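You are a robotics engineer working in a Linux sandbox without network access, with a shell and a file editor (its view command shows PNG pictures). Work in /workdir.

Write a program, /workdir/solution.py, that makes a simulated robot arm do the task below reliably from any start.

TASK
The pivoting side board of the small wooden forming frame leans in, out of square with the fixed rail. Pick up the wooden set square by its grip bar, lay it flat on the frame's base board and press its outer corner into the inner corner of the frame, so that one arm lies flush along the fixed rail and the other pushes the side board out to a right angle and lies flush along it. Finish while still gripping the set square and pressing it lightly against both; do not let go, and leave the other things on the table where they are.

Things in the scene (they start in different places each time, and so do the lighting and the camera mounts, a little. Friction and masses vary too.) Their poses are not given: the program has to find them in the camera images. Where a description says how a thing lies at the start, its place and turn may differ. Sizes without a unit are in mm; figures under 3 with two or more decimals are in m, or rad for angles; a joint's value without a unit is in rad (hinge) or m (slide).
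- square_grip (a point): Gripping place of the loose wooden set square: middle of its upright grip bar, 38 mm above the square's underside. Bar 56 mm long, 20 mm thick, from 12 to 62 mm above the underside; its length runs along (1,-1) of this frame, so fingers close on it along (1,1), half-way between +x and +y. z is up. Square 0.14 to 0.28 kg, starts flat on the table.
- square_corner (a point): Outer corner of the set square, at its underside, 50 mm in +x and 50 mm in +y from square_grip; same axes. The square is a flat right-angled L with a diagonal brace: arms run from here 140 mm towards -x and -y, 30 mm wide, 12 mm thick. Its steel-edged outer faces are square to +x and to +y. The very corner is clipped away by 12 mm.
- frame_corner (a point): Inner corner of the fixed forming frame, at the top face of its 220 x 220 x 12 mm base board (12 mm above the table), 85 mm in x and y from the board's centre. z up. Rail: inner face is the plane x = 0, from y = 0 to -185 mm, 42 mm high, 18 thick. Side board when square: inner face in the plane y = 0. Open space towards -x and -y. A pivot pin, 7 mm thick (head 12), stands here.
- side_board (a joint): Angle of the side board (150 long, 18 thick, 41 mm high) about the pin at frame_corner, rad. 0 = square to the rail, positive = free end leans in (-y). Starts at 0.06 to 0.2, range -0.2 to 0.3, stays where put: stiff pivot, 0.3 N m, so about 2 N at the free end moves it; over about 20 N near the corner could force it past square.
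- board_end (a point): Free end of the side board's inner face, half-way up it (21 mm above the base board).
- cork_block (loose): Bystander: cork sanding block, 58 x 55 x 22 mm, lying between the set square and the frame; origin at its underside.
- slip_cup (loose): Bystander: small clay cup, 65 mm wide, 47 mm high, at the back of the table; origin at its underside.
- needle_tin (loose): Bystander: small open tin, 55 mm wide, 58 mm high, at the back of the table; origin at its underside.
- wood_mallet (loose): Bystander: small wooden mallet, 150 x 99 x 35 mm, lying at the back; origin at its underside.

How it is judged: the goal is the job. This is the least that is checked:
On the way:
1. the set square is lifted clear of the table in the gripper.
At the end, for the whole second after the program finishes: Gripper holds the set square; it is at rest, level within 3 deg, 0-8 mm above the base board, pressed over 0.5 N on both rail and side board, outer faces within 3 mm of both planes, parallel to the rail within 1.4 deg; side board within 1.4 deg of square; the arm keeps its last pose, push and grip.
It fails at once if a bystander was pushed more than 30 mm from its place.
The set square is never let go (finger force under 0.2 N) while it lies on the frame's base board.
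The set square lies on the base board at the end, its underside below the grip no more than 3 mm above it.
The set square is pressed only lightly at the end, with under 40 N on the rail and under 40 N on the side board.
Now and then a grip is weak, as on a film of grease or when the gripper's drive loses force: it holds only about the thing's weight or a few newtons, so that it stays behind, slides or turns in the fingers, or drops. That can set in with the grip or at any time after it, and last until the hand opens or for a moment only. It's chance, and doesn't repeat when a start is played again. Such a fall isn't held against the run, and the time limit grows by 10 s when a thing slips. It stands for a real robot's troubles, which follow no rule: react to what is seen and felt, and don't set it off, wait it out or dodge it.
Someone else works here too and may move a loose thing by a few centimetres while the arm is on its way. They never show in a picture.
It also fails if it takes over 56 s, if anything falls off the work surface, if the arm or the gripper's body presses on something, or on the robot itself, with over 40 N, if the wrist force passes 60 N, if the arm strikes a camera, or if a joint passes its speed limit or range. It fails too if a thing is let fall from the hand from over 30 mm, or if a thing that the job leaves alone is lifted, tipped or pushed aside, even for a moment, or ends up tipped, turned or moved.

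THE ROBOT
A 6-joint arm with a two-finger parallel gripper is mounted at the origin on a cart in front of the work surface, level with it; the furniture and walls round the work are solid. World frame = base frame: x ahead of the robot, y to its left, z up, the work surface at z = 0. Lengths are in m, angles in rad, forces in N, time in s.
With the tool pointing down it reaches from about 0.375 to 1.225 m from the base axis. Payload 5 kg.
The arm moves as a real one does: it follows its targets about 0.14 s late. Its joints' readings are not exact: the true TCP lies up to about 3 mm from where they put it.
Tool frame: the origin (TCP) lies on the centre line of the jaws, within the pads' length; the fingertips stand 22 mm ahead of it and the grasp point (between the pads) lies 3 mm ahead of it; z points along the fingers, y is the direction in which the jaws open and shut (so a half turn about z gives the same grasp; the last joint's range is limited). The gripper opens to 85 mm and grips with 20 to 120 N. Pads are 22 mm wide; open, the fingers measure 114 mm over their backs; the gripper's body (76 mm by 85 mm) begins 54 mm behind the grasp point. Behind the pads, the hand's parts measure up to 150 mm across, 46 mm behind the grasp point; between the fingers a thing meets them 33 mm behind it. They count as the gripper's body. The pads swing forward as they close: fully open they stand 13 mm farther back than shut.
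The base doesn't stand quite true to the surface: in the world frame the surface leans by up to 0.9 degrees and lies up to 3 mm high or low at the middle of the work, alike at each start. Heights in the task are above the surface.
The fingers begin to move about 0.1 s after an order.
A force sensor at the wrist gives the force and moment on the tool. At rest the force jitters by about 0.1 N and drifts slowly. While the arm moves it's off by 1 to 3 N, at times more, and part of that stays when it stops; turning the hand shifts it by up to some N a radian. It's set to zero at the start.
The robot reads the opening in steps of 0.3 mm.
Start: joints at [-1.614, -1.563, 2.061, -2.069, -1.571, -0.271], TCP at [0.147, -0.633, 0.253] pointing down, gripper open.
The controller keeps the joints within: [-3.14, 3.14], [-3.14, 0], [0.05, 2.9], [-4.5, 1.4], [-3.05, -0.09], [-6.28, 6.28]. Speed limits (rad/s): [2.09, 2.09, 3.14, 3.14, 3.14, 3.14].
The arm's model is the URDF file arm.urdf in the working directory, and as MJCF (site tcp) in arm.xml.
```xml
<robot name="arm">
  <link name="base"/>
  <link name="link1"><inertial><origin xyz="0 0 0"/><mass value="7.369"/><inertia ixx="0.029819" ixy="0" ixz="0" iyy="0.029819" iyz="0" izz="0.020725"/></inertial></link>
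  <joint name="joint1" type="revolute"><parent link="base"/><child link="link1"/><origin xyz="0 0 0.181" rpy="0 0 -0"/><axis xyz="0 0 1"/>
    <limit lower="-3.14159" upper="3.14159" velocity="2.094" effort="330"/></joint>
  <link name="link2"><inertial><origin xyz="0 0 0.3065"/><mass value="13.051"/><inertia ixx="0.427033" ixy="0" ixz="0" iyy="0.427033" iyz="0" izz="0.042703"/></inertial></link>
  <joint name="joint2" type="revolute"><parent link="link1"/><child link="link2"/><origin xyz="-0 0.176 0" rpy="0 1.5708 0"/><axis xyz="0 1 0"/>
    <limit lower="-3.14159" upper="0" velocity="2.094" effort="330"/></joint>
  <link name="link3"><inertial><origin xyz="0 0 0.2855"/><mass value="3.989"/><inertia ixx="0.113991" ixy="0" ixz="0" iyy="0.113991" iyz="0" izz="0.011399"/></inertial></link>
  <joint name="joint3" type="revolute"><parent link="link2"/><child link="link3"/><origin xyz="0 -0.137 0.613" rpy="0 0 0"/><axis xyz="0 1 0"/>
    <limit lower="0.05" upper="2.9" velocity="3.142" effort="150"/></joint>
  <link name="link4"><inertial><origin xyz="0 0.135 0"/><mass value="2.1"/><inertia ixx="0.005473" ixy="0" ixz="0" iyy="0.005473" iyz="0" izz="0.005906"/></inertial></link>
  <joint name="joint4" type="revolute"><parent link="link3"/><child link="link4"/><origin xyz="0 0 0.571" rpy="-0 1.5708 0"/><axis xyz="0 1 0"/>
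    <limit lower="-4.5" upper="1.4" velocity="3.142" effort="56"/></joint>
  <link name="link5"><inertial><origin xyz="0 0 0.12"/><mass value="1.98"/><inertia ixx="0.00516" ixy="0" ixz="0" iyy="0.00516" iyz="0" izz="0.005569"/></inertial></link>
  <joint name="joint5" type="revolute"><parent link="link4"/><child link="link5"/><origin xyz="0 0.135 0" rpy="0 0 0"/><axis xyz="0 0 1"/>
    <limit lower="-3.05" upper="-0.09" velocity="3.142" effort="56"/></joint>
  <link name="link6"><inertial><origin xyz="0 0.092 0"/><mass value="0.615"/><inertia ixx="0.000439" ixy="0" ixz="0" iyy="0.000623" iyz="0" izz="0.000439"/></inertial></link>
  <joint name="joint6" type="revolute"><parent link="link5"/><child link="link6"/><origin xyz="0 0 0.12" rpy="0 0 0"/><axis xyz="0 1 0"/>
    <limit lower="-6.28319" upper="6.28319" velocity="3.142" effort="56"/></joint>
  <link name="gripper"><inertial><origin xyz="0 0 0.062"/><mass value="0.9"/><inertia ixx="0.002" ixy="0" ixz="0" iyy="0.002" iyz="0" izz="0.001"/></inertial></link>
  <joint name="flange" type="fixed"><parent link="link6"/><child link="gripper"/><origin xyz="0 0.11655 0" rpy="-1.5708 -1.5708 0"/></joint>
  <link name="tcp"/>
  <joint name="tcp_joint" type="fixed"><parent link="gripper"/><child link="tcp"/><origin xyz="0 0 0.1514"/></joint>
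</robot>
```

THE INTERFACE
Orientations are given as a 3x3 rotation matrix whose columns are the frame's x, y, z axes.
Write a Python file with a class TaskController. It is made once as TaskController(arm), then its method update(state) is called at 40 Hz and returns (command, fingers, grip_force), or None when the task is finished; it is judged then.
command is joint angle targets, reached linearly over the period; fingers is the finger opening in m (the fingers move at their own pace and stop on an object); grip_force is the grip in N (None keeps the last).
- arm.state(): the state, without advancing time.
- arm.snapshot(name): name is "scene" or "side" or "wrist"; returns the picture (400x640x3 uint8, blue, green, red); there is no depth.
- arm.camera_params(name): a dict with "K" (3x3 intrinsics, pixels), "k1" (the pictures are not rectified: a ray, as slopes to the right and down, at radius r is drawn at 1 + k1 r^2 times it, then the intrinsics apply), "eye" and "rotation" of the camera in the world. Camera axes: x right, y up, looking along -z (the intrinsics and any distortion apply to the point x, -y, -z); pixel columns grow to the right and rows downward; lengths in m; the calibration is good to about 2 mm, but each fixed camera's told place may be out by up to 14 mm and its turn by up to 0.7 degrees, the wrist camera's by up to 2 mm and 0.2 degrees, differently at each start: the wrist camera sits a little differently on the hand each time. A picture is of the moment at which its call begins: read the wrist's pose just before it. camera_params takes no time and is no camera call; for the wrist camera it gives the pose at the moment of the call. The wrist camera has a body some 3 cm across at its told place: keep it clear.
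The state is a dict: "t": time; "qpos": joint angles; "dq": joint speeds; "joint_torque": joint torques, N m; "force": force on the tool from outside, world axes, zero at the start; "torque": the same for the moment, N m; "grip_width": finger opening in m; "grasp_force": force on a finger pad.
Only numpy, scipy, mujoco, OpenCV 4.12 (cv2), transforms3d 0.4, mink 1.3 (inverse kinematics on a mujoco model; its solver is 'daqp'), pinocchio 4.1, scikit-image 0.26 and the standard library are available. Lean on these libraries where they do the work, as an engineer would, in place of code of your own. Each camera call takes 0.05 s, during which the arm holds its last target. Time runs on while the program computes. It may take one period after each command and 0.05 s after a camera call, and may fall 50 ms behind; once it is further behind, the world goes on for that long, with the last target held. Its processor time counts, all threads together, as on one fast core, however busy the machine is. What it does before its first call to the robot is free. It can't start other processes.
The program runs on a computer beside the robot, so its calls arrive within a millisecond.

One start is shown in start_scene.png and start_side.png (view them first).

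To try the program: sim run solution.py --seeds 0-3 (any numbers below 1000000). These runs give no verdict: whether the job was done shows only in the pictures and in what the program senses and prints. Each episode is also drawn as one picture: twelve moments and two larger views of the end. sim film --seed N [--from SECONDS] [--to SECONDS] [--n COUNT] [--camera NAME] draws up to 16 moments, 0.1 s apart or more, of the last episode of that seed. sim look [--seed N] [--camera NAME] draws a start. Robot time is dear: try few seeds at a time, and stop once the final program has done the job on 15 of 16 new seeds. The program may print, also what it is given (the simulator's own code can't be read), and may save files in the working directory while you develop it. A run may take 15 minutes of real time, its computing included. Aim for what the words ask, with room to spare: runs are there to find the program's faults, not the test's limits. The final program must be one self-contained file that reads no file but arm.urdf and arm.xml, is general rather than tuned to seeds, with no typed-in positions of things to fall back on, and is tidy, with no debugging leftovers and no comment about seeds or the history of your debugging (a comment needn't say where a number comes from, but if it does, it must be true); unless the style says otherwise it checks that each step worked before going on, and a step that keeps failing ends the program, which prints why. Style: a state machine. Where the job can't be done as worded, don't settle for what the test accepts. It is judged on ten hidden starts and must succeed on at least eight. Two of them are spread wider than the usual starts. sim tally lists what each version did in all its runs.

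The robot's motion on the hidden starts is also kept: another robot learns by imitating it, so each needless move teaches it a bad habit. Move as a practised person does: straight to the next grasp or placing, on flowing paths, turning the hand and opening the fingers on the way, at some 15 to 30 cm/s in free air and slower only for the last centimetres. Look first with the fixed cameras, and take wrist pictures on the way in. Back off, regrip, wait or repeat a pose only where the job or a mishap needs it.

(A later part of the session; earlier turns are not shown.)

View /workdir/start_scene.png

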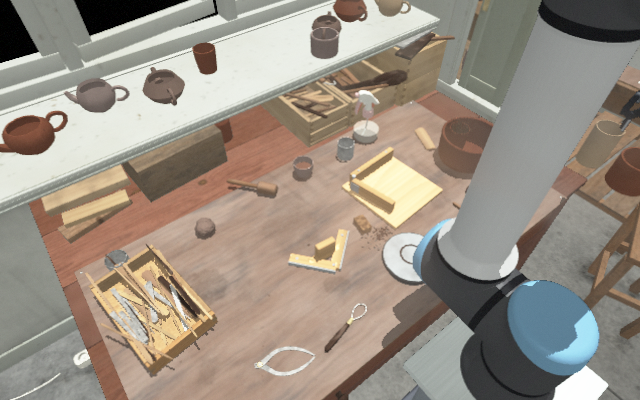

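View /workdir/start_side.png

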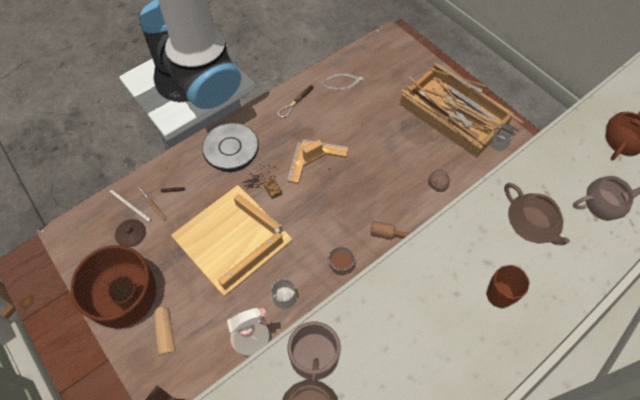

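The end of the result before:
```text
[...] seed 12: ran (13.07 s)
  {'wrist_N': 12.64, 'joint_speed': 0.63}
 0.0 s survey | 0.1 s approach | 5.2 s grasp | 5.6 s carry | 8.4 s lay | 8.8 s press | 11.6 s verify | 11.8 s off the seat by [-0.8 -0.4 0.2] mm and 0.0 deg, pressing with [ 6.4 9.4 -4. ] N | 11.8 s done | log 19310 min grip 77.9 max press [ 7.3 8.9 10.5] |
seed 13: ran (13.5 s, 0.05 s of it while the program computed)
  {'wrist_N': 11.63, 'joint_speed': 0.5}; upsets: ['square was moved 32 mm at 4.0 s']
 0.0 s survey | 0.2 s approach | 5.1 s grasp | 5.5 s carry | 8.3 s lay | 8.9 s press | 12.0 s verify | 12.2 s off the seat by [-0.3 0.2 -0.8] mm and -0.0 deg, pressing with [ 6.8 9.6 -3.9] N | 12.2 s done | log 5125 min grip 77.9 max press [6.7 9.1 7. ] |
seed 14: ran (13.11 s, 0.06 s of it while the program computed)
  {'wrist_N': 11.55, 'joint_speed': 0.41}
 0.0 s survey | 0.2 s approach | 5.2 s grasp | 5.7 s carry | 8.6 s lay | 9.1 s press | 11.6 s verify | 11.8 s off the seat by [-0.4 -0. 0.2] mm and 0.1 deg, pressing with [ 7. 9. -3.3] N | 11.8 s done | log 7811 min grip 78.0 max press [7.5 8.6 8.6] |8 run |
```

```bash
cd /workdir; python3 dev/show.py -3853 log 4.9 8.6 2; python3 dev/show.py -3853 fits | sed -n '/wrist 5/,/wrist 8/p' | cut -c1-200; python3 dev/show.py -5792 log 6.3 8 1;  python3 dev/show.py -9678 log 7.6 9 2; python3 dev/show.py -8766 log 6.4 7 1
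```

```bash
cd /workdir; python3 - <<'E'
import pickle,glob,numpy as np
for f in ['-5792','-11559','-3853','19310']:
    D=pickle.load(open(f'dev/log/{f}.pkl','rb'))
    dq=np.array([d['st']['dq'] for d in D['log']]); i=np.abs(dq).max(1).argmax(); print(f,np.abs(dq).max(0).round(2),D['log'][i]['name'],dq[i-12:i+12,5].round(2))
E
```

```text
4.92 grasp w57.9 g0.0  [604.3 116.2  52.1   0.5  -0.3  -7.2] v0.11 [-0.6  0.6 -0.4]
4.97 grasp w57.9 g0.0  [604.2 116.1  47.7   0.5  -0.3  -7.2] v0.08 [-0.4 -0.3 -1. ]
5.03 grasp w55.7 g0.0  [604.1 116.1  44.5   0.5  -0.3  -7.2] v0.06 [ 0.5 -0.3 -1.2]
5.08 grasp w48.6 g0.0  [604.1 116.1  42.4   0.5  -0.3  -7.2] v0.04 [-0.3  0.6 -0.6]
5.12 grasp w41.0 g0.0  [604.1 116.1  41.2   0.5  -0.3  -7.2] v0.02 [-0.1  0.2 -0.5]
5.17 grasp w33.6 g0.0  [604.2 116.1  40.6   0.5  -0.3  -7.1] v0.01 [-0.3  0.3 -0.4]
5.22 grasp w25.9 g0.0  [604.2 116.1  40.3   0.5  -0.3  -7.1] v0.00 [-0.1  0.4 -0.4]
5.28 grasp w19.1 g77.1  [604.3 116.1  40.2   0.5  -0.3  -7.2] v0.00 [-10.6  -0.2  24.8]
5.38 carry w19.1 g78.7  [604.5 116.1  40.4   0.5  -0.3  -7.1] v0.00 [-2.6 -0.   6.7]
5.42 carry w19.1 g78.7  [604.5 116.1  40.4   0.5  -0.3  -7.1] v0.00 [-2.1 -0.1  5.9]
5.47 carry w19.1 g78.2  [604.5 116.1  40.4   0.5  -0.3  -7.1] v0.00 [ 0.4  0.2 -1.2]
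5.53 carry w19.4 g57.7  [604.2 116.1  40.6   0.5  -0.3  -7.1] v0.01 [-0.8  0.1 -2.3]
5.58 carry w19.9 g12.3  [604.  116.1  41.8   0.5  -0.3  -7.1] v0.03 [-0.2  0.1 -1.8]
5.62 carry w19.9 g8.3  [604.  116.1  44.2   0.5  -0.3  -7.2] v0.06 [-0.2 -0.1 -1.4]
5.67 put_b w19.9 g7.4  [603.9 116.1  54.5   0.5  -0.2  -7.1] v0.34 [-0.5 -1.3 -2. ]
5.83 put_b w19.9 g4.7  [605.1 116.   61.5   0.5  -0.4  -7.1] v0.01 [0.6 0.3 1.6]
5.88 put_b w19.9 g6.6  [604.6 116.1  58.9   0.5  -0.4  -7.1] v0.06 [ 0.2  1.7 -0.4]
5.92 put_b w19.9 g7.5  [604.1 116.1  57.    0.5  -0.3  -7.1] v0.03 [-0.2  1.2 -0.2]
5.97 put_b w19.9 g7.7  [603.9 116.1  56.5   0.5  -0.3  -7.1] v0.00 [ 0.1  0.7 -1.5]
6.03 put_b w19.9 g7.6  [603.8 116.1  57.1   0.5  -0.3  -7.1] v0.02 [ 0.5  1.2 -1.3]
6.08 put_b w19.9 g7.6  [603.8 116.1  58.3   0.5  -0.3  -7.1] v0.02 [ 0.1  0.1 -1. ]
6.12 put_b w19.9 g7.6  [603.9 116.1  59.2   0.5  -0.3  -7.1] v0.02 [-0.1 -0.1 -0.5]
6.17 put_b w19.9 g7.6  [603.9 116.1  59.6   0.5  -0.3  -7.1] v0.01 [-0.1 -0.2 -0.8]
6.22 put_b w19.9 g7.7  [603.9 116.1  59.7   0.5  -0.3  -7.1] v0.00 [-0.1  0.  -0.3]
6.28 put_b w19.9 g7.8  [604.  116.1  59.6   0.5  -0.4  -7.1] v0.00 [-0.2 -0.1  0.3]
6.33 put_b w19.9 g7.9  [604.  116.1  59.5   0.5  -0.4  -7.1] v0.00 [-0.4 -0.1  0.4]
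6.38 put_b w19.9 g7.9  [604.  116.1  59.2   0.5  -0.4  -7.1] v0.01 [-0.2 -0.2  0.2]
6.42 put_b w19.9 g8.0  [604.  116.1  58.9   0.5  -0.4  -7.1] v0.01 [-0.2  0.   0.5]
6.47 put_b w19.9 g8.1  [604.  116.1  58.6   0.5  -0.4  -7.1] v0.01 [ 0.1 -0.   0.4]
6.53 put_b w19.9 g8.2  [604.  116.1  58.3   0.5  -0.4  -7.1] v0.01 [0.2 0.1 0.4]
6.58 put_b w19.9 g8.3  [604.  116.1  58.    0.5  -0.4  -7.1] v0.01 [-0.1  0.4  0.5]
6.62 put_b w19.9 g8.4  [604.  116.1  57.7   0.5  -0.4  -7.1] v0.01 [-0.4  0.4  0.5]
6.67 put_b w19.9 g8.4  [604.  116.1  57.4   0.5  -0.4  -7.1] v0.01 [-0.1  0.3  0.5]
6.72 put_b w19.9 g8.5  [604.  116.1  57.2   0.5  -0.4  -7.1] v0.01 [-0.2 -0.1  0.5]
6.78 put_b w19.9 g8.6  [604.  116.1  56.8   0.5  -0.4  -7.1] v0.01 [-0.3  0.   0.3]
6.83 recov w19.9 g8.7  [604.  116.1  56.5   0.5  -0.4  -7.1] v0.01 [-0.1  0.2  0.8]
6.88 recov w19.9 g8.8  [604.  116.1  56.3   0.5  -0.4  -7.1] v0.00 [-0.1  0.3  0.3]
6.92 recov w19.9 g8.6  [604.  116.2  56.2   0.5  -0.4  -7.1] v0.00 [ 0.1  0.1 -0.8]
6.97 recov w25.7 g0.0  [604.  116.1  56.3   0.5  -0.3  -7.1] v0.00 [-0.4  0.2  0. ]
7.03 recov w33.0 g0.0  [604.  116.1  56.4   0.5  -0.4  -7.1] v0.00 [-0.3  0.1 -0.4]
7.08 recov w40.7 g0.0  [604.  116.1  56.5   0.5  -0.4  -7.1] v0.00 [-0.4  0.1 -0.1]
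7.12 recov w48.0 g0.0  [604.  116.1  56.5   0.5  -0.4  -7.1] v0.00 [-0.3  0.  -0.2]
7.17 recov w55.4 g0.0  [604.  116.1  56.5   0.5  -0.4  -7.1] v0.00 [-0.5  0.1 -0.2]
7.28 recov w57.9 g0.0  [604.  116.1  56.5   0.5  -0.4  -7.1] v0.00 [-0.2  0.1 -0.1]
7.33 recov w57.9 g0.0  [604.  116.1  56.5   0.5  -0.4  -7.1] v0.00 [-0.3  0.1 -0.1]
7.38 recov w57.9 g0.0  [604.  116.1  56.5   0.5  -0.4  -7.1] v0.00 [-0.2  0.  -0.3]
7.42 recov w57.9 g0.0  [604.  116.1  56.5   0.5  -0.4  -7.1] v0.00 [-0.3  0.1 -0.3]
7.47 recov w57.9 g0.0  [604.  116.1  56.5   0.5  -0.4  -7.1] v0.00 [-0.4  0.1 -0.3]
7.53 recov w57.9 g0.0  [604.  116.1  56.5   0.5  -0.4  -7.1] v0.00 [-0.2  0.  -0.3]
7.58 appro w57.9 g0.0  [604.  116.1  56.5   0.5  -0.3  -7.1] v0.00 [-0.3  0.1 -0.2]
7.67 appro w57.9 g0.0  [604.  116.2  56.5   0.5  -0.3  -7.1] v0.00 [-0.5  0.  -0.1]
7.72 appro w57.9 g0.0  [604.  116.2  56.4   0.5  -0.2  -7.1] v0.00 [-0.4  0.1 -0. ]
7.78 appro w57.9 g0.0  [604.3 116.2  56.1   0.5  -0.1  -7.1] v0.01 [-0.3  0.3  0.2]
7.83 appro w57.9 g0.0  [604.6 116.2  55.3   0.4  -0.   -7.1] v0.02 [ 0.4  0.4 -0.1]
7.88 appro w57.9 g0.0  [604.7 116.1  53.7   0.4   0.   -7.1] v0.03 [-0.1  0.7 -0.4]
7.92 appro w57.9 g0.0  [604.7 116.1  51.5   0.4  -0.   -7.1] v0.05 [-0.1  0.4 -0.2]
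7.97 grasp w57.9 g0.0  [604.6 116.   48.8   0.4  -0.1  -7.1] v0.05 [0.  0.9 0. ]
8.03 grasp w57.9 g0.0  [604.4 116.   46.1   0.5  -0.2  -7.1] v0.05 [-0.3  0.2 -0.5]
8.07 grasp w55.7 g0.0  [604.3 116.   43.9   0.5  -0.3  -7.1] v0.04 [ 0.3  0.4 -0.4]
8.12 grasp w48.6 g0.0  [604.2 116.   42.2   0.5  -0.3  -7.1] v0.03 [-0.4  0.3 -0.5]
8.18 grasp w41.0 g0.0  [604.2 116.   41.3   0.5  -0.3  -7.1] v0.02 [-0.4  0.3 -0.5]
8.22 grasp w33.6 g0.0  [604.2 116.   40.8   0.5  -0.3  -7.1] v0.01 [-0.1  0.4 -0.4]
8.28 grasp w25.9 g0.0  [604.2 116.   40.6   0.5  -0.3  -7.1] v0.00 [-0.3  0.2 -0.3]
8.32 grasp w19.1 g77.1  [604.3 116.   40.5   0.5  -0.3  -7.1] v0.00 [-10.7   0.8  24. ]
8.43 carry w19.1 g78.7  [604.5 116.   40.6   0.5  -0.4  -7.1] v0.00 [-2.6  0.3  6.1]
8.47 carry w19.1 g78.7  [604.5 116.   40.6   0.5  -0.4  -7.1] v0.00 [-2.1  0.3  5.6]
8.53 carry w19.1 g78.3  [604.5 116.   40.6   0.5  -0.4  -7.1] v0.00 [-0.1  0.1 -0.6]
8.57 carry w19.1 g78.0  [604.2 116.   40.9   0.5  -0.3  -7.1] v0.01 [-0.6  0.4 -2.9]
wrist 5.3 [604.5 116.1  40.4   0.5  -0.3  -7.1]
      S [ 605.1   116.24   -0.82    0.48   -0.33 -142.23] 146 0.83 [0.1 0.1 0.3 0.1 0.1 0.1] [   0.38   -0.15  -41.22   -0.01    0.01 -135.08]
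      F [657.84 -89.04   9.83   0.5   -0.38   7.71] 0 0.0 [1.5 1.6 1.1 0.2 0.2 0.2] 
wrist 5.67 [604.  116.1  48.3   0.5  -0.3  -7.2]
      S [ 604.58  116.32   -0.41    0.48   -0.25 -142.19] 144 0.8 [0.1 0.1 0.3 0.1 0.1 0.1] [   0.39   -0.16  -48.7    -0.02    0.02 -135.04]
      F [657.98 -90.    10.19   0.5   -0.37   7.72] 14 1.0 [1.5 1.1 1.  0.2 0.2 0.2] 
wrist 5.75 [604.  116.1  58.2   0.5  -0.3  -7.1]
      S [ 604.55  116.37   -0.06    0.47   -0.23 -142.17] 153 0.84 [0.1 0.1 0.3 0.1 0.1 0.1] [   0.26   -0.18  -58.23   -0.03    0.02 -135.03]
      F [658.25 -90.01  10.18   0.5   -0.38   7.72] 37 1.0 [0.5 1.  1.  0.2 0.1 0.1] 
wrist 7.2 [604.  116.1  56.5   0.5  -0.4  -7.1]
      S [ 604.56  116.44   -0.94    0.29    0.38 -142.07] 165 0.84 [0.1 0.2 0.4 0.6 0.5 0.1] [   0.23   -0.19  -57.49   -0.31    0.7  -134.96]
      S [ 604.56  116.46   -0.89    0.34    0.34 -142.09] 168 0.86 [0.1 0.2 0.4 0.6 0.5 0.1] [   0.23   -0.18  -57.44   -0.26    0.67 -134.98]
      S [ 604.56  116.44   -0.95    0.25    0.35 -142.08] 165 0.85 [0.1 0.2 0.4 0.6 0.5 0.1] [   0.23   -0.19  -57.49   -0.35    0.67 -134.97]
wrist 7.58 [604.  116.1  56.5   0.5  -0.4  -7.1]
      S [ 604.53  116.33   -0.65    0.51   -0.35 -142.07] 167 0.88 [0.1 0.1 0.3 0.1 0.1 0.1] [   0.22   -0.3   -57.2    -0.01   -0.   -134.96]
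      F [658.18 -89.49  10.03   0.5   -0.38   7.72] 34 1.0 [1.6 1.3 1.2 0.2 0.2 0.2] 
wrist 8.35 [604.5 116.   40.6   0.5  -0.4  -7.1]
6.31 carry w19.1 g78.1  [564.9 179.9  69.3   0.2  -0.  142.7] v0.11 [ 0.7  2.2 -2.7]
6.33 carry w19.1 g78.1  [564.7 179.9  66.8   0.2  -0.  142.7] v0.10 [ 1.1  2.7 -2.5]
6.36 carry w19.1 g78.1  [564.6 179.8  64.5   0.2  -0.  142.7] v0.09 [ 1.1  2.1 -3. ]
6.38 carry w19.1 g78.1  [564.6 179.8  62.7   0.2  -0.  142.7] v0.07 [ 0.5  1.8 -2.6]
6.41 carry w19.1 g78.1  [564.5 179.8  61.    0.3  -0.  142.7] v0.07 [ 0.8  1.  -2.5]
6.43 lay w19.1 g78.1  [ -8.26 -41.95   7.31  -0.     0.06   0.01] [ 0.23  0.   -4.45] [-0.4 -1.1  2.4] [-0.33  0.12  0.02]
6.46 lay w19.1 g78.1  [ -8.29 -41.96   6.17   0.     0.06   0.  ] [ 0.26  0.01 -3.47] [-0.9 -1.4  2.5] [-0.44  0.29  0.02]
6.48 lay w19.1 g78.1  [ -8.31 -41.96   5.27   0.     0.05   0.  ] [ 0.28  0.01 -2.72] [-0.7 -0.8  2. ] [-0.25  0.23  0.02]
6.51 lay w19.1 g78.1  [ -8.31 -41.97   4.57   0.     0.05   0.  ] [ 0.28  0.02 -2.16] [-0.8 -0.7  2.2] [-0.23  0.26  0.02]
6.53 lay w19.1 g78.1  [ -8.29 -41.97   4.02   0.     0.05  -0.  ] [ 0.27  0.02 -1.76] [-0.2 -0.9  2.4] [-0.29  0.08  0.01]
6.56 lay w19.1 g78.1  [ -8.28 -41.97   3.58   0.     0.04  -0.  ] [ 0.25  0.02 -1.48] [-0.1 -0.3  0.1] [-0.07  0.02  0.  ]
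6.58 lay w19.1 g78.1  [ -8.26 -41.97   3.23   0.     0.04   0.  ] [ 0.24  0.01 -1.27] [-0.1 -0.4 -0.1] [-0.11  0.01  0.01]
6.61 lay w19.1 g78.1  [ -8.24 -41.98   2.94   0.     0.03  -0.  ] [ 0.21  0.02 -1.14] [-0.1 -0.2 -0.4] [-0.07  0.01  0.01]
6.63 lay w19.1 g78.1  [ -8.22 -41.98   2.7    0.     0.03  -0.  ] [ 0.2   0.01 -1.05] [ 0.2 -0.4 -0.4] [-0.12 -0.05 -0.01]
6.66 lay w19.1 g78.1  [ -8.21 -41.98   2.48   0.     0.03  -0.  ] [ 0.19  0.01 -0.98] [ 0.3 -0.2 -0.4] [-0.06 -0.09  0.  ]
6.68 lay w19.1 g78.1  [ -8.2  -41.98   2.29   0.     0.03  -0.  ] [ 0.18  0.01 -0.94] [ 0.2 -0.4  0.1] [-0.11 -0.05 -0.01]
6.71 lay w19.1 g78.1  [ -8.18 -41.98   2.11   0.     0.02  -0.  ] [ 0.17  0.01 -0.9 ] [-0.2 -0.2 -0.3] [-0.05  0.04  0.  ]
6.73 lay w19.1 g78.1  [ -8.18 -41.98   1.94   0.     0.02  -0.  ] [ 0.16  0.01 -0.88] [ 0.  -0.2 -0.4] [-0.06 -0.02  0.  ]
6.76 lay w19.1 g78.1  [ -8.17 -41.98   1.77   0.     0.02  -0.  ] [ 0.16  0.01 -0.87] [-0.2 -0.5 -0.5] [-0.17  0.05 -0.  ]
6.78 lay w19.1 g78.1  [ -8.17 -41.98   1.61   0.     0.02  -0.  ] [ 0.16  0.01 -0.86] [ 0.2 -0.3 -0.6] [-0.1  -0.05  0.01]
6.81 lay w19.1 g78.1  [ -8.16 -41.98   1.46   0.     0.02   0.  ] [ 0.15  0.01 -0.86] [ 0.3 -0.1 -0.3] [-0.03 -0.11  0.  ]
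6.83 lay w19.1 g78.1  [ -8.15 -41.98   1.31   0.     0.02  -0.  ] [ 0.14  0.01 -0.86] [ 0.1 -0.2 -0.3] [-0.04 -0.03 -0.01]
6.86 lay w19.1 g78.1  [ -8.16 -41.98   1.15   0.     0.02   0.  ] [ 0.15  0.01 -0.85] [ 0.2  0.  -0.4] [ 0.01 -0.08  0.01]
6.88 lay w19.1 g78.1  [ -8.15 -41.98   1.     0.     0.02  -0.  ] [ 0.14  0.01 -0.85] [ 0.1 -0.2 -0.4] [-0.05 -0.04 -0.  ]
6.91 lay w19.1 g78.1  [ -8.16 -41.98   0.85   0.     0.02  -0.  ] [ 0.15  0.01 -0.85] [-0.1 -0.2 -1. ] [-0.03  0.05  0.  ]
6.93 press w19.1 g78.5  [ -8.13 -41.99   0.71   0.     0.02  -0.  ] [ 0.04  0.06 -0.01] [ 0.2  0.3 -3.9] [0.07 0.14 0.01]
6.96 press w19.1 g79.0  [ -8.05 -42.     0.63   0.     0.01   0.  ] [0.07 0.23 0.08] [ 1.4  0.4 -6.9] [0.22 0.03 0.06]
6.98 press w19.1 g79.2  [ -7.97 -42.     0.58   0.    -0.     0.  ] [0.16 0.5  0.15] [ 1.9  0.4 -8.4] [0.35 0.01 0.1 ]
7.01 press w19.1 g79.2  [ -7.92 -41.98   0.59   0.    -0.01   0.  ] [0.36 0.87 0.16] [ 1.6 -0.  -7.7] [0.23 0.08 0.09]
7.03 press w19.1 g78.9  [ -7.91 -41.91   0.62   0.01  -0.     0.  ] [0.65 1.33 0.14] [ 1.3  0.2 -6.3] [0.12 0.1  0.09]
7.06 press w19.1 g78.7  [ -7.89 -41.82   0.65   0.01   0.01   0.01] [0.99 1.86 0.12] [ 1.   0.6 -4.9] [0.13 0.1  0.07]
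7.08 press w19.1 g78.6  [ -7.82 -41.72   0.68   0.01   0.01   0.  ] [1.31 2.48 0.09] [ 0.6  0.5 -3.9] [0.09 0.11 0.05]
7.11 press w19.1 g78.5  [ -7.7  -41.53   0.7    0.02   0.02   0.  ] [1.62 3.12 0.05] [ 0.4  0.5 -3.6] [0.07 0.13 0.04]
7.13 press w19.1 g78.4  [ -7.52 -41.25   0.71   0.03   0.03  -0.  ] [1.87 3.78 0.05] [ 0.5  0.3 -3.2] [0.01 0.05 0.03]
7.16 press w19.1 g78.4  [ -7.29 -40.88   0.71   0.03   0.04  -0.  ] [2.07 4.44 0.04] [ 0.5  0.5 -2.9] [0.07 0.06 0.02]
7.18 press w19.1 g78.4  [ -7.01 -40.42   0.7    0.04   0.05  -0.  ] [2.21 5.1  0.04] [ 0.6  0.5 -2.9] [0.09 0.01 0.02]
7.21 press w19.1 g78.4  [ -6.65 -39.87   0.7    0.05   0.05  -0.  ] [ 2.21  5.76 -0.01] [ 1.1  0.3 -2.3] [ 0.03 -0.17  0.03]
7.23 press w19.1 g78.4  [ -6.24 -39.22   0.7    0.05   0.06  -0.  ] [ 2.14  6.4  -0.08] [ 0.9  0.6 -1.7] [ 0.11 -0.13  0.02]
7.26 press w19.1 g78.4  [ -5.79 -38.48   0.7    0.06   0.06  -0.  ] [ 2.01  6.96 -0.09] [ 0.6  0.6 -1.3] [ 0.13 -0.06  0.02]
7.28 press w19.1 g78.4  [ -5.31 -37.63   0.7    0.07   0.06  -0.01] [ 1.8  7.4 -0.1] [-0.1  0.7 -1.3] [0.13 0.13 0.01]
7.31 press w19.1 g78.4  [ -4.82 -36.69   0.7    0.07   0.05  -0.  ] [ 1.59  7.74 -0.16] [-0.2  0.4 -2.4] [0.01 0.18 0.02]
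7.33 press w19.1 g78.4  [ -4.37 -35.65   0.68   0.08   0.04  -0.01] [ 1.36  7.97 -0.2 ] [-0.2  1.1 -2.4] [0.22 0.19 0.02]
7.36 press w19.1 g78.4  [ -3.92 -34.55   0.66   0.09   0.03  -0.01] [ 1.09  8.13 -0.2 ] [ 0.6  0.7 -3. ] [ 0.1  -0.03  0.04]
7.38 press w19.1 g78.4  [ -3.49 -33.4    0.65   0.09   0.03  -0.01] [ 0.81  8.23 -0.23] [ 0.8  0.8 -3. ] [ 0.14 -0.09  0.02]
7.41 press w19.1 g78.4  [ -3.1  -32.2    0.63   0.1    0.03  -0.  ] [ 0.53  8.29 -0.26] [ 1.6  1.2 -4. ] [ 0.24 -0.35  0.03]
7.43 press w19.1 g78.4  [ -2.73 -30.97   0.62   0.11   0.03  -0.  ] [ 0.26  8.33 -0.27] [ 0.9  0.7 -4.3] [ 0.1  -0.17  0.03]
7.46 press w19.1 g78.4  [ -2.4  -29.72   0.61   0.12   0.03  -0.  ] [ 0.02  8.37 -0.25] [ 0.6  0.8 -5.3] [ 0.11 -0.08  0.04]
7.48 press w19.1 g78.5  [ -2.11 -28.46   0.59   0.14   0.03  -0.  ] [-0.18  8.39 -0.22] [ 0.4  0.3 -5.9] [-0.06 -0.02  0.03]
7.51 press w19.1 g78.9  [ -1.86 -27.18   0.58   0.15   0.02  -0.  ] [-0.37  8.4  -0.18] [ 3.7  2.1 -8.3] [0.19 0.09 0.13]
7.53 press w19.1 g79.8  [ -1.81 -25.93   0.49   0.16   0.03  -0.  ] [-0.44  8.41 -0.06] [  8.    4.2 -13.5] [ 0.51 -0.27  0.16]
7.56 press w19.1 g80.4  [ -1.78 -24.69   0.44   0.16   0.03  -0.  ] [-0.53  8.42  0.06] [ 12.1   6.3 -17.6] [ 0.65 -0.48  0.2 ]
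7.58 press w19.1 g80.9  [ -1.76 -23.47   0.41   0.16   0.04  -0.  ] [-0.55  7.93  0.17] [ 15.3   8.2 -21.4] [ 0.84 -0.61  0.24]
7.61 press w19.1 g81.1  [ -1.76 -22.25   0.41   0.16   0.04  -0.  ] [-0.54  7.3   0.26] [ 17.    8.5 -22.6] [ 0.73 -0.64  0.25]
7.63 press w19.1 g81.1  [ -1.77 -21.02   0.41   0.16   0.05  -0.  ] [-0.53  6.62  0.33] [ 17.6   8.7 -21.4] [ 0.78 -0.76  0.25]
7.66 press w19.1 g81.0  [ -1.8  -19.81   0.42   0.17   0.04  -0.  ] [-0.57  6.56  0.4 ] [ 16.4   7.3 -19.6] [ 0.55 -0.71  0.24]
7.68 press w19.1 g80.3  [ -1.77 -18.73   0.46   0.19   0.03  -0.  ] [-0.53  5.64  0.39] [ 14.4   9.6 -16.8] [ 0.8  -0.52  0.42]
7.71 press w19.1 g80.0  [ -1.8  -17.73   0.48   0.2    0.02  -0.  ] [-0.56  5.78  0.42] [ 12.5   7.3 -13.9] [ 0.39 -0.5   0.42]
7.73 press w19.1 g79.6  [ -1.82 -16.76   0.5    0.22   0.01   0.  ] [-0.6   6.09  0.43] [  9.8   6.  -11.2] [ 0.33 -0.24  0.39]
7.76 press w19.1 g79.2  [ -1.84 -15.85   0.53   0.25  -0.01   0.  ] [-0.6   6.36  0.43] [ 7.6  4.7 -8.5] [ 0.07 -0.07  0.39]
7.78 press w19.1 g78.9  [ -1.87 -14.95   0.55   0.27  -0.02   0.  ] [-0.57  6.54  0.43] [ 5.9  4.4 -6.5] [0.07 0.07 0.38]
7.81 press w19.1 g78.7  [ -1.89 -14.02   0.57   0.29  -0.04   0.  ] [-0.45  6.55  0.4 ] [ 4.5  4.3 -5. ] [0.12 0.19 0.36]
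7.83 press w19.1 g78.5  [ -1.91 -13.05   0.58   0.31  -0.05   0.  ] [-0.33  6.43  0.38] [ 4.4  3.6 -3.6] [0.06 0.01 0.35]
7.86 press w19.1 g78.5  [ -1.92 -12.04   0.6    0.32  -0.06   0.  ] [-0.2   6.19  0.34] [ 3.9  3.  -2.5] [-0.07  0.06  0.35]
7.88 press w19.1 g78.4  [ -1.94 -11.02   0.6    0.34  -0.06   0.  ] [-0.04  5.85  0.28] [ 3.7  3.3 -2.1] [0.03 0.18 0.35]
7.91 press w19.1 g78.4  [ -1.95 -10.04   0.6    0.35  -0.06   0.  ] [0.1  5.45 0.21] [ 3.9  3.6 -1.9] [0.11 0.15 0.35]
7.93 press w19.1 g78.4  [-1.95 -9.11  0.59  0.35 -0.05  0.  ] [0.19 5.02 0.16] [ 4.6  3.8 -2.2] [0.15 0.05 0.35]
7.96 press w19.1 g78.5  [-1.95 -8.23  0.56  0.36 -0.04  0.  ] [0.25 4.6  0.18] [ 5.9  3.6 -3.5] [ 0.01 -0.12  0.36]
7.98 press w19.1 g79.0  [-1.95 -7.43  0.53  0.36 -0.03  0.  ] [0.28 4.2  0.22] [ 7.1  4.4 -6. ] [ 0.09 -0.04  0.38]
7.61 press w19.1 g79.6  [ -0.77 -14.48   0.54  -0.24  -0.3   -0.01] [ 1.68  7.26 -0.05] [  4.4   7.  -11.8] [ 0.12 -0.42 -0.14]
7.66 press w19.1 g79.6  [ -0.72 -12.07   0.54  -0.22  -0.34  -0.01] [1.46 6.28 0.05] [  4.    6.7 -13.2] [-0.13 -0.12 -0.15]
7.71 press w19.1 g79.5  [-0.7  -9.92  0.55 -0.2  -0.38 -0.01] [1.26 5.28 0.13] [  3.7   6.8 -11.8] [-0.05 -0.02 -0.12]
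7.76 press w19.1 g79.2  [-0.73 -8.09  0.56 -0.19 -0.39 -0.01] [1.12 4.37 0.19] [  3.2   6.5 -10.3] [ 0.05  0.04 -0.06]
7.81 press w19.1 g79.0  [-0.77 -6.57  0.57 -0.18 -0.4  -0.01] [1.02 3.57 0.22] [ 1.8  5.1 -7.7] [-0.13  0.27 -0.01]
7.86 press w19.1 g78.8  [-0.79 -5.32  0.57 -0.18 -0.4  -0.  ] [0.95 2.9  0.24] [ 1.6  4.5 -5.3] [-0.11  0.17  0.02]
7.91 press w19.1 g78.7  [-0.8  -4.31  0.59 -0.18 -0.39 -0.  ] [0.88 2.35 0.23] [ 2.   4.5 -4.3] [ 0.01 -0.    0.04]
7.96 press w19.1 g78.7  [-0.8  -3.51  0.59 -0.18 -0.39 -0.  ] [0.82 1.92 0.22] [ 2.5  3.5 -4.1] [-0.25 -0.08  0.05]
8.01 press w19.1 g78.7  [-0.79 -2.86  0.59 -0.18 -0.38 -0.  ] [0.77 1.56 0.23] [ 2.5  4.  -4.3] [-0.09 -0.05  0.03]
8.06 press w19.1 g78.7  [-0.77 -2.34  0.59 -0.18 -0.38 -0.  ] [0.73 1.27 0.23] [ 2.6  4.4 -4.8] [-0.    0.01 -0.03]
8.11 press w19.1 g79.4  [-0.73 -2.08  0.57 -0.2  -0.38 -0.01] [0.67 1.03 0.29] [ 4.1 11.5 -9.8] [ 0.22 -0.02 -0.08]
8.16 press w19.1 g79.7  [-0.69 -1.99  0.57 -0.23 -0.38 -0.01] [0.62 0.88 0.38] [  4.5  14.9 -11.7] [ 0.44  0.05 -0.12]
8.21 press w19.1 g79.7  [-0.67 -1.94  0.58 -0.24 -0.38 -0.02] [0.58 0.75 0.46] [  4.6  16.2 -11.3] [ 0.56 -0.02 -0.15]
8.26 press w19.1 g79.6  [-0.66 -1.92  0.6  -0.25 -0.38 -0.02] [0.58 0.65 0.51] [ 4.1 15.9 -9.6] [ 0.56 -0.03 -0.15]
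8.31 press w19.1 g79.3  [-0.66 -1.92  0.62 -0.25 -0.37 -0.03] [0.61 0.59 0.54] [ 2.8 14.2 -6.9] [ 0.44  0.09 -0.17]
8.36 press w19.1 g78.9  [-0.65 -1.94  0.64 -0.24 -0.37 -0.03] [0.64 0.57 0.53] [ 2.3 13.1 -4.9] [ 0.42  0.07 -0.19]
8.41 press w19.1 g78.6  [-0.64 -1.98  0.65 -0.24 -0.36 -0.03] [0.67 0.57 0.52] [ 1.9 12.2 -3.6] [ 0.36  0.08 -0.21]
8.46 press w19.1 g78.5  [-0.63 -2.    0.66 -0.24 -0.36 -0.03] [0.72 0.56 0.5 ] [ 1.8 11.6 -3. ] [ 0.31  0.08 -0.2 ]
8.51 press w19.1 g78.5  [-0.62 -2.01  0.66 -0.24 -0.35 -0.03] [0.76 0.54 0.49] [ 2.1 11.3 -2.9] [ 0.28  0.07 -0.18]
8.56 press w19.1 g78.5  [-0.6  -2.02  0.65 -0.24 -0.35 -0.02] [0.79 0.53 0.49] [ 2.8 11.4 -3.7] [ 0.35  0.01 -0.16]
8.61 press w19.1 g78.6  [-0.58 -2.03  0.65 -0.24 -0.35 -0.02] [0.8  0.52 0.49] [ 3.4 11.4 -4.2] [ 0.35 -0.03 -0.14]
8.66 press w19.1 g78.6  [-0.55 -2.03  0.65 -0.23 -0.35 -0.02] [0.8  0.51 0.5 ] [ 3.6 10.9 -4.5] [ 0.29 -0.01 -0.14]
8.71 press w19.1 g78.6  [-0.53 -2.04  0.65 -0.23 -0.34 -0.02] [0.8  0.5  0.51] [ 4.2 10.9 -4.9] [ 0.32 -0.07 -0.17]
8.76 press w19.1 g78.7  [-0.51 -2.04  0.65 -0.23 -0.34 -0.02] [0.81 0.5  0.53] [ 4.9 10.9 -5.5] [ 0.33 -0.1  -0.2 ]
8.81 press w19.1 g78.7  [-0.51 -2.04  0.65 -0.23 -0.34 -0.02] [0.82 0.49 0.55] [ 5.2 10.5 -5.7] [ 0.27 -0.11 -0.19]
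8.86 press w19.1 g78.8  [-0.5  -2.04  0.66 -0.23 -0.34 -0.02] [0.82 0.49 0.56] [ 5.1 10.4 -5.2] [ 0.31 -0.09 -0.21]
8.91 done w19.1 g78.8  [568.8 291.1  50.1   0.2  -0.5 121.6] v0.00 [-7.7 -8.2  2.4]
6.40 lay w19.1 g78.0  [ -8.15 -42.02   1.64  -0.     0.02  -0.  ] [ 0.14 -0.   -0.89] [-0.1 -0.6 -0.5] [-0.19  0.05 -0.01]
6.42 lay w19.1 g78.0  [ -8.16 -42.02   1.48  -0.     0.02   0.  ] [ 0.15 -0.01 -0.88] [-0.2 -0.2 -0.4] [-0.08  0.06 -0.01]
6.45 lay w19.1 g78.0  [ -8.15 -42.01   1.32  -0.     0.02   0.  ] [ 0.14 -0.01 -0.87] [-0.3 -0.6 -0.8] [-0.18  0.08 -0.01]
6.47 lay w19.1 g78.0  [ -8.15 -42.01   1.17  -0.     0.02  -0.  ] [ 0.14 -0.01 -0.87] [-0.3 -0.3 -0.7] [-0.09  0.1  -0.01]
6.50 lay w19.1 g78.0  [ -8.14 -42.01   1.02  -0.     0.02  -0.  ] [ 0.14 -0.01 -0.87] [-0.2 -0.4 -0.8] [-0.13  0.07 -0.  ]
6.53 lay w19.1 g78.0  [ -8.14 -42.02   0.87  -0.     0.02  -0.  ] [ 0.14 -0.   -0.87] [-0.3 -0.5 -0.6] [-0.15  0.09 -0.  ]
6.55 lay w19.1 g78.0  [ -8.15 -42.01   0.72  -0.     0.02   0.  ] [ 0.14 -0.01 -0.87] [-0.1 -0.4 -0.5] [-0.11  0.03 -0.  ]
6.58 lay w19.1 g78.0  [ -8.14 -42.02   0.57  -0.     0.02  -0.  ] [ 0.13 -0.   -0.87] [-0.2 -0.4 -0.4] [-0.12  0.08 -0.  ]
6.60 lay w19.1 g78.0  [ -8.14 -42.01   0.42  -0.     0.02  -0.  ] [ 0.13 -0.   -0.87] [-0.3 -0.4 -0.9] [-0.12  0.11 -0.01]
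6.62 lay w19.1 g78.0  [ -8.14 -42.02   0.27  -0.     0.02  -0.  ] [ 0.13 -0.   -0.87] [-0.5 -0.6 -0.6] [-0.19  0.16  0.01]
6.65 lay w19.1 g78.0  [ -8.14 -42.02   0.12  -0.     0.02  -0.  ] [ 0.13 -0.   -0.87] [-0.3 -0.3 -0.3] [-0.1  0.1  0. ]
6.67 press w19.1 g78.2  [ -8.13 -42.02  -0.03  -0.     0.02  -0.  ] [ 0.08  0.05 -0.07] [-0.7  0.1 -1.9] [-0.    0.26  0.02]
6.70 press w19.1 g78.4  [ -8.08 -42.02  -0.15  -0.     0.01   0.  ] [0.22 0.18 0.  ] [-0.6  0.4 -3.7] [0.04 0.43 0.06]
6.72 press w19.1 g78.6  [ -8.04 -42.02  -0.24  -0.     0.01  -0.  ] [0.46 0.41 0.04] [-0.5  0.5 -4.6] [0.02 0.51 0.06]
6.75 press w19.1 g78.6  [ -8.03 -42.01  -0.27  -0.     0.01  -0.  ] [0.83 0.71 0.03] [-0.1  0.4 -4.9] [-0.03  0.5   0.07]
6.78 press w19.1 g78.5  [ -8.03 -41.98  -0.27  -0.     0.03  -0.  ] [ 1.28  1.07 -0.01] [ 0.3  0.9 -4.5] [0.07 0.41 0.1 ]
6.80 press w19.1 g78.5  [ -8.03 -41.91  -0.28  -0.     0.05  -0.  ] [ 1.8   1.49 -0.06] [ 0.3  0.7 -3.9] [0.04 0.41 0.08]
6.83 press w19.1 g78.5  [ -7.95 -41.77  -0.28  -0.     0.08  -0.  ] [ 2.28  1.95 -0.09] [ 0.6  0.5 -3.6] [0.02 0.23 0.08]
6.85 press w19.1 g78.4  [ -7.81 -41.57  -0.3   -0.     0.1    0.  ] [ 2.75  2.46 -0.11] [ 0.5  0.4 -3.4] [0.03 0.23 0.07]
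6.88 press w19.1 g78.3  [ -7.62 -41.28  -0.31   0.     0.13   0.  ] [ 3.18  3.   -0.15] [ 0.2  0.3 -3.1] [0.01 0.27 0.05]
6.90 press w19.1 g78.4  [ -7.35 -40.91  -0.34   0.     0.16   0.  ] [ 3.52  3.56 -0.13] [ 0.8  0.8 -4. ] [0.12 0.1  0.05]
6.92 press w19.1 g78.4  [ -7.   -40.45  -0.35   0.01   0.19  -0.  ] [ 3.78  4.15 -0.13] [ 0.5  0.9 -4.9] [0.11 0.17 0.04]
6.95 press w19.1 g78.5  [ -6.58 -39.9   -0.35   0.01   0.22  -0.  ] [ 3.95  4.78 -0.11] [ 0.6  1.  -5.1] [0.13 0.07 0.04]
6.97 press w19.1 g78.5  [ -6.13 -39.26  -0.36   0.01   0.24  -0.  ] [ 4.04  5.42 -0.11] [ 0.5  1.3 -5.1] [0.21 0.03 0.03]
7.00 press w19.1 g78.5  [ -5.65 -38.51  -0.36   0.02   0.26  -0.  ] [ 4.03  5.99 -0.1 ] [ 0.4  0.7 -4.9] [0.02 0.   0.02]
```

```text
-5792 [0.62 0.37 0.29 0.5  0.03 2.36] carry [2.04 1.95 2.11 2.19 2.23 2.25 2.27 2.29 2.31 2.33 2.35 2.36 2.36 2.16
 2.04 2.18 2.23 2.23 2.2  2.16 2.09 2.02 1.93 1.83]
-11559 [0.46 0.39 0.26 0.53 0.04 1.95] carry [-1.77 -1.83 -1.87 -1.9  -1.92 -1.93 -1.94 -1.95 -1.82 -1.73 -1.87 -1.93
 -1.95 -1.95 -1.94 -1.94 -1.93 -1.92 -1.91 -1.9  -1.9  -1.72 -1.6  -1.66]
-3853 [0.44 0.32 0.2  0.43 0.05 2.03] carry [-1.89 -1.93 -1.96 -1.97 -1.99 -2.   -2.   -1.87 -1.79 -1.93 -2.01 -2.03
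 -2.03 -2.03 -2.03 -2.02 -2.02 -2.01 -2.01 -2.01 -1.87 -1.78 -1.92 -1.99]
19310 [0.47 0.31 0.16 0.4  0.03 1.81] carry [-1.68 -1.71 -1.73 -1.75 -1.76 -1.77 -1.78 -1.67 -1.59 -1.72 -1.78 -1.81
 -1.81 -1.81 -1.8  -1.8  -1.79 -1.79 -1.79 -1.78 -1.66 -1.58 -1.7  -1.77]
```

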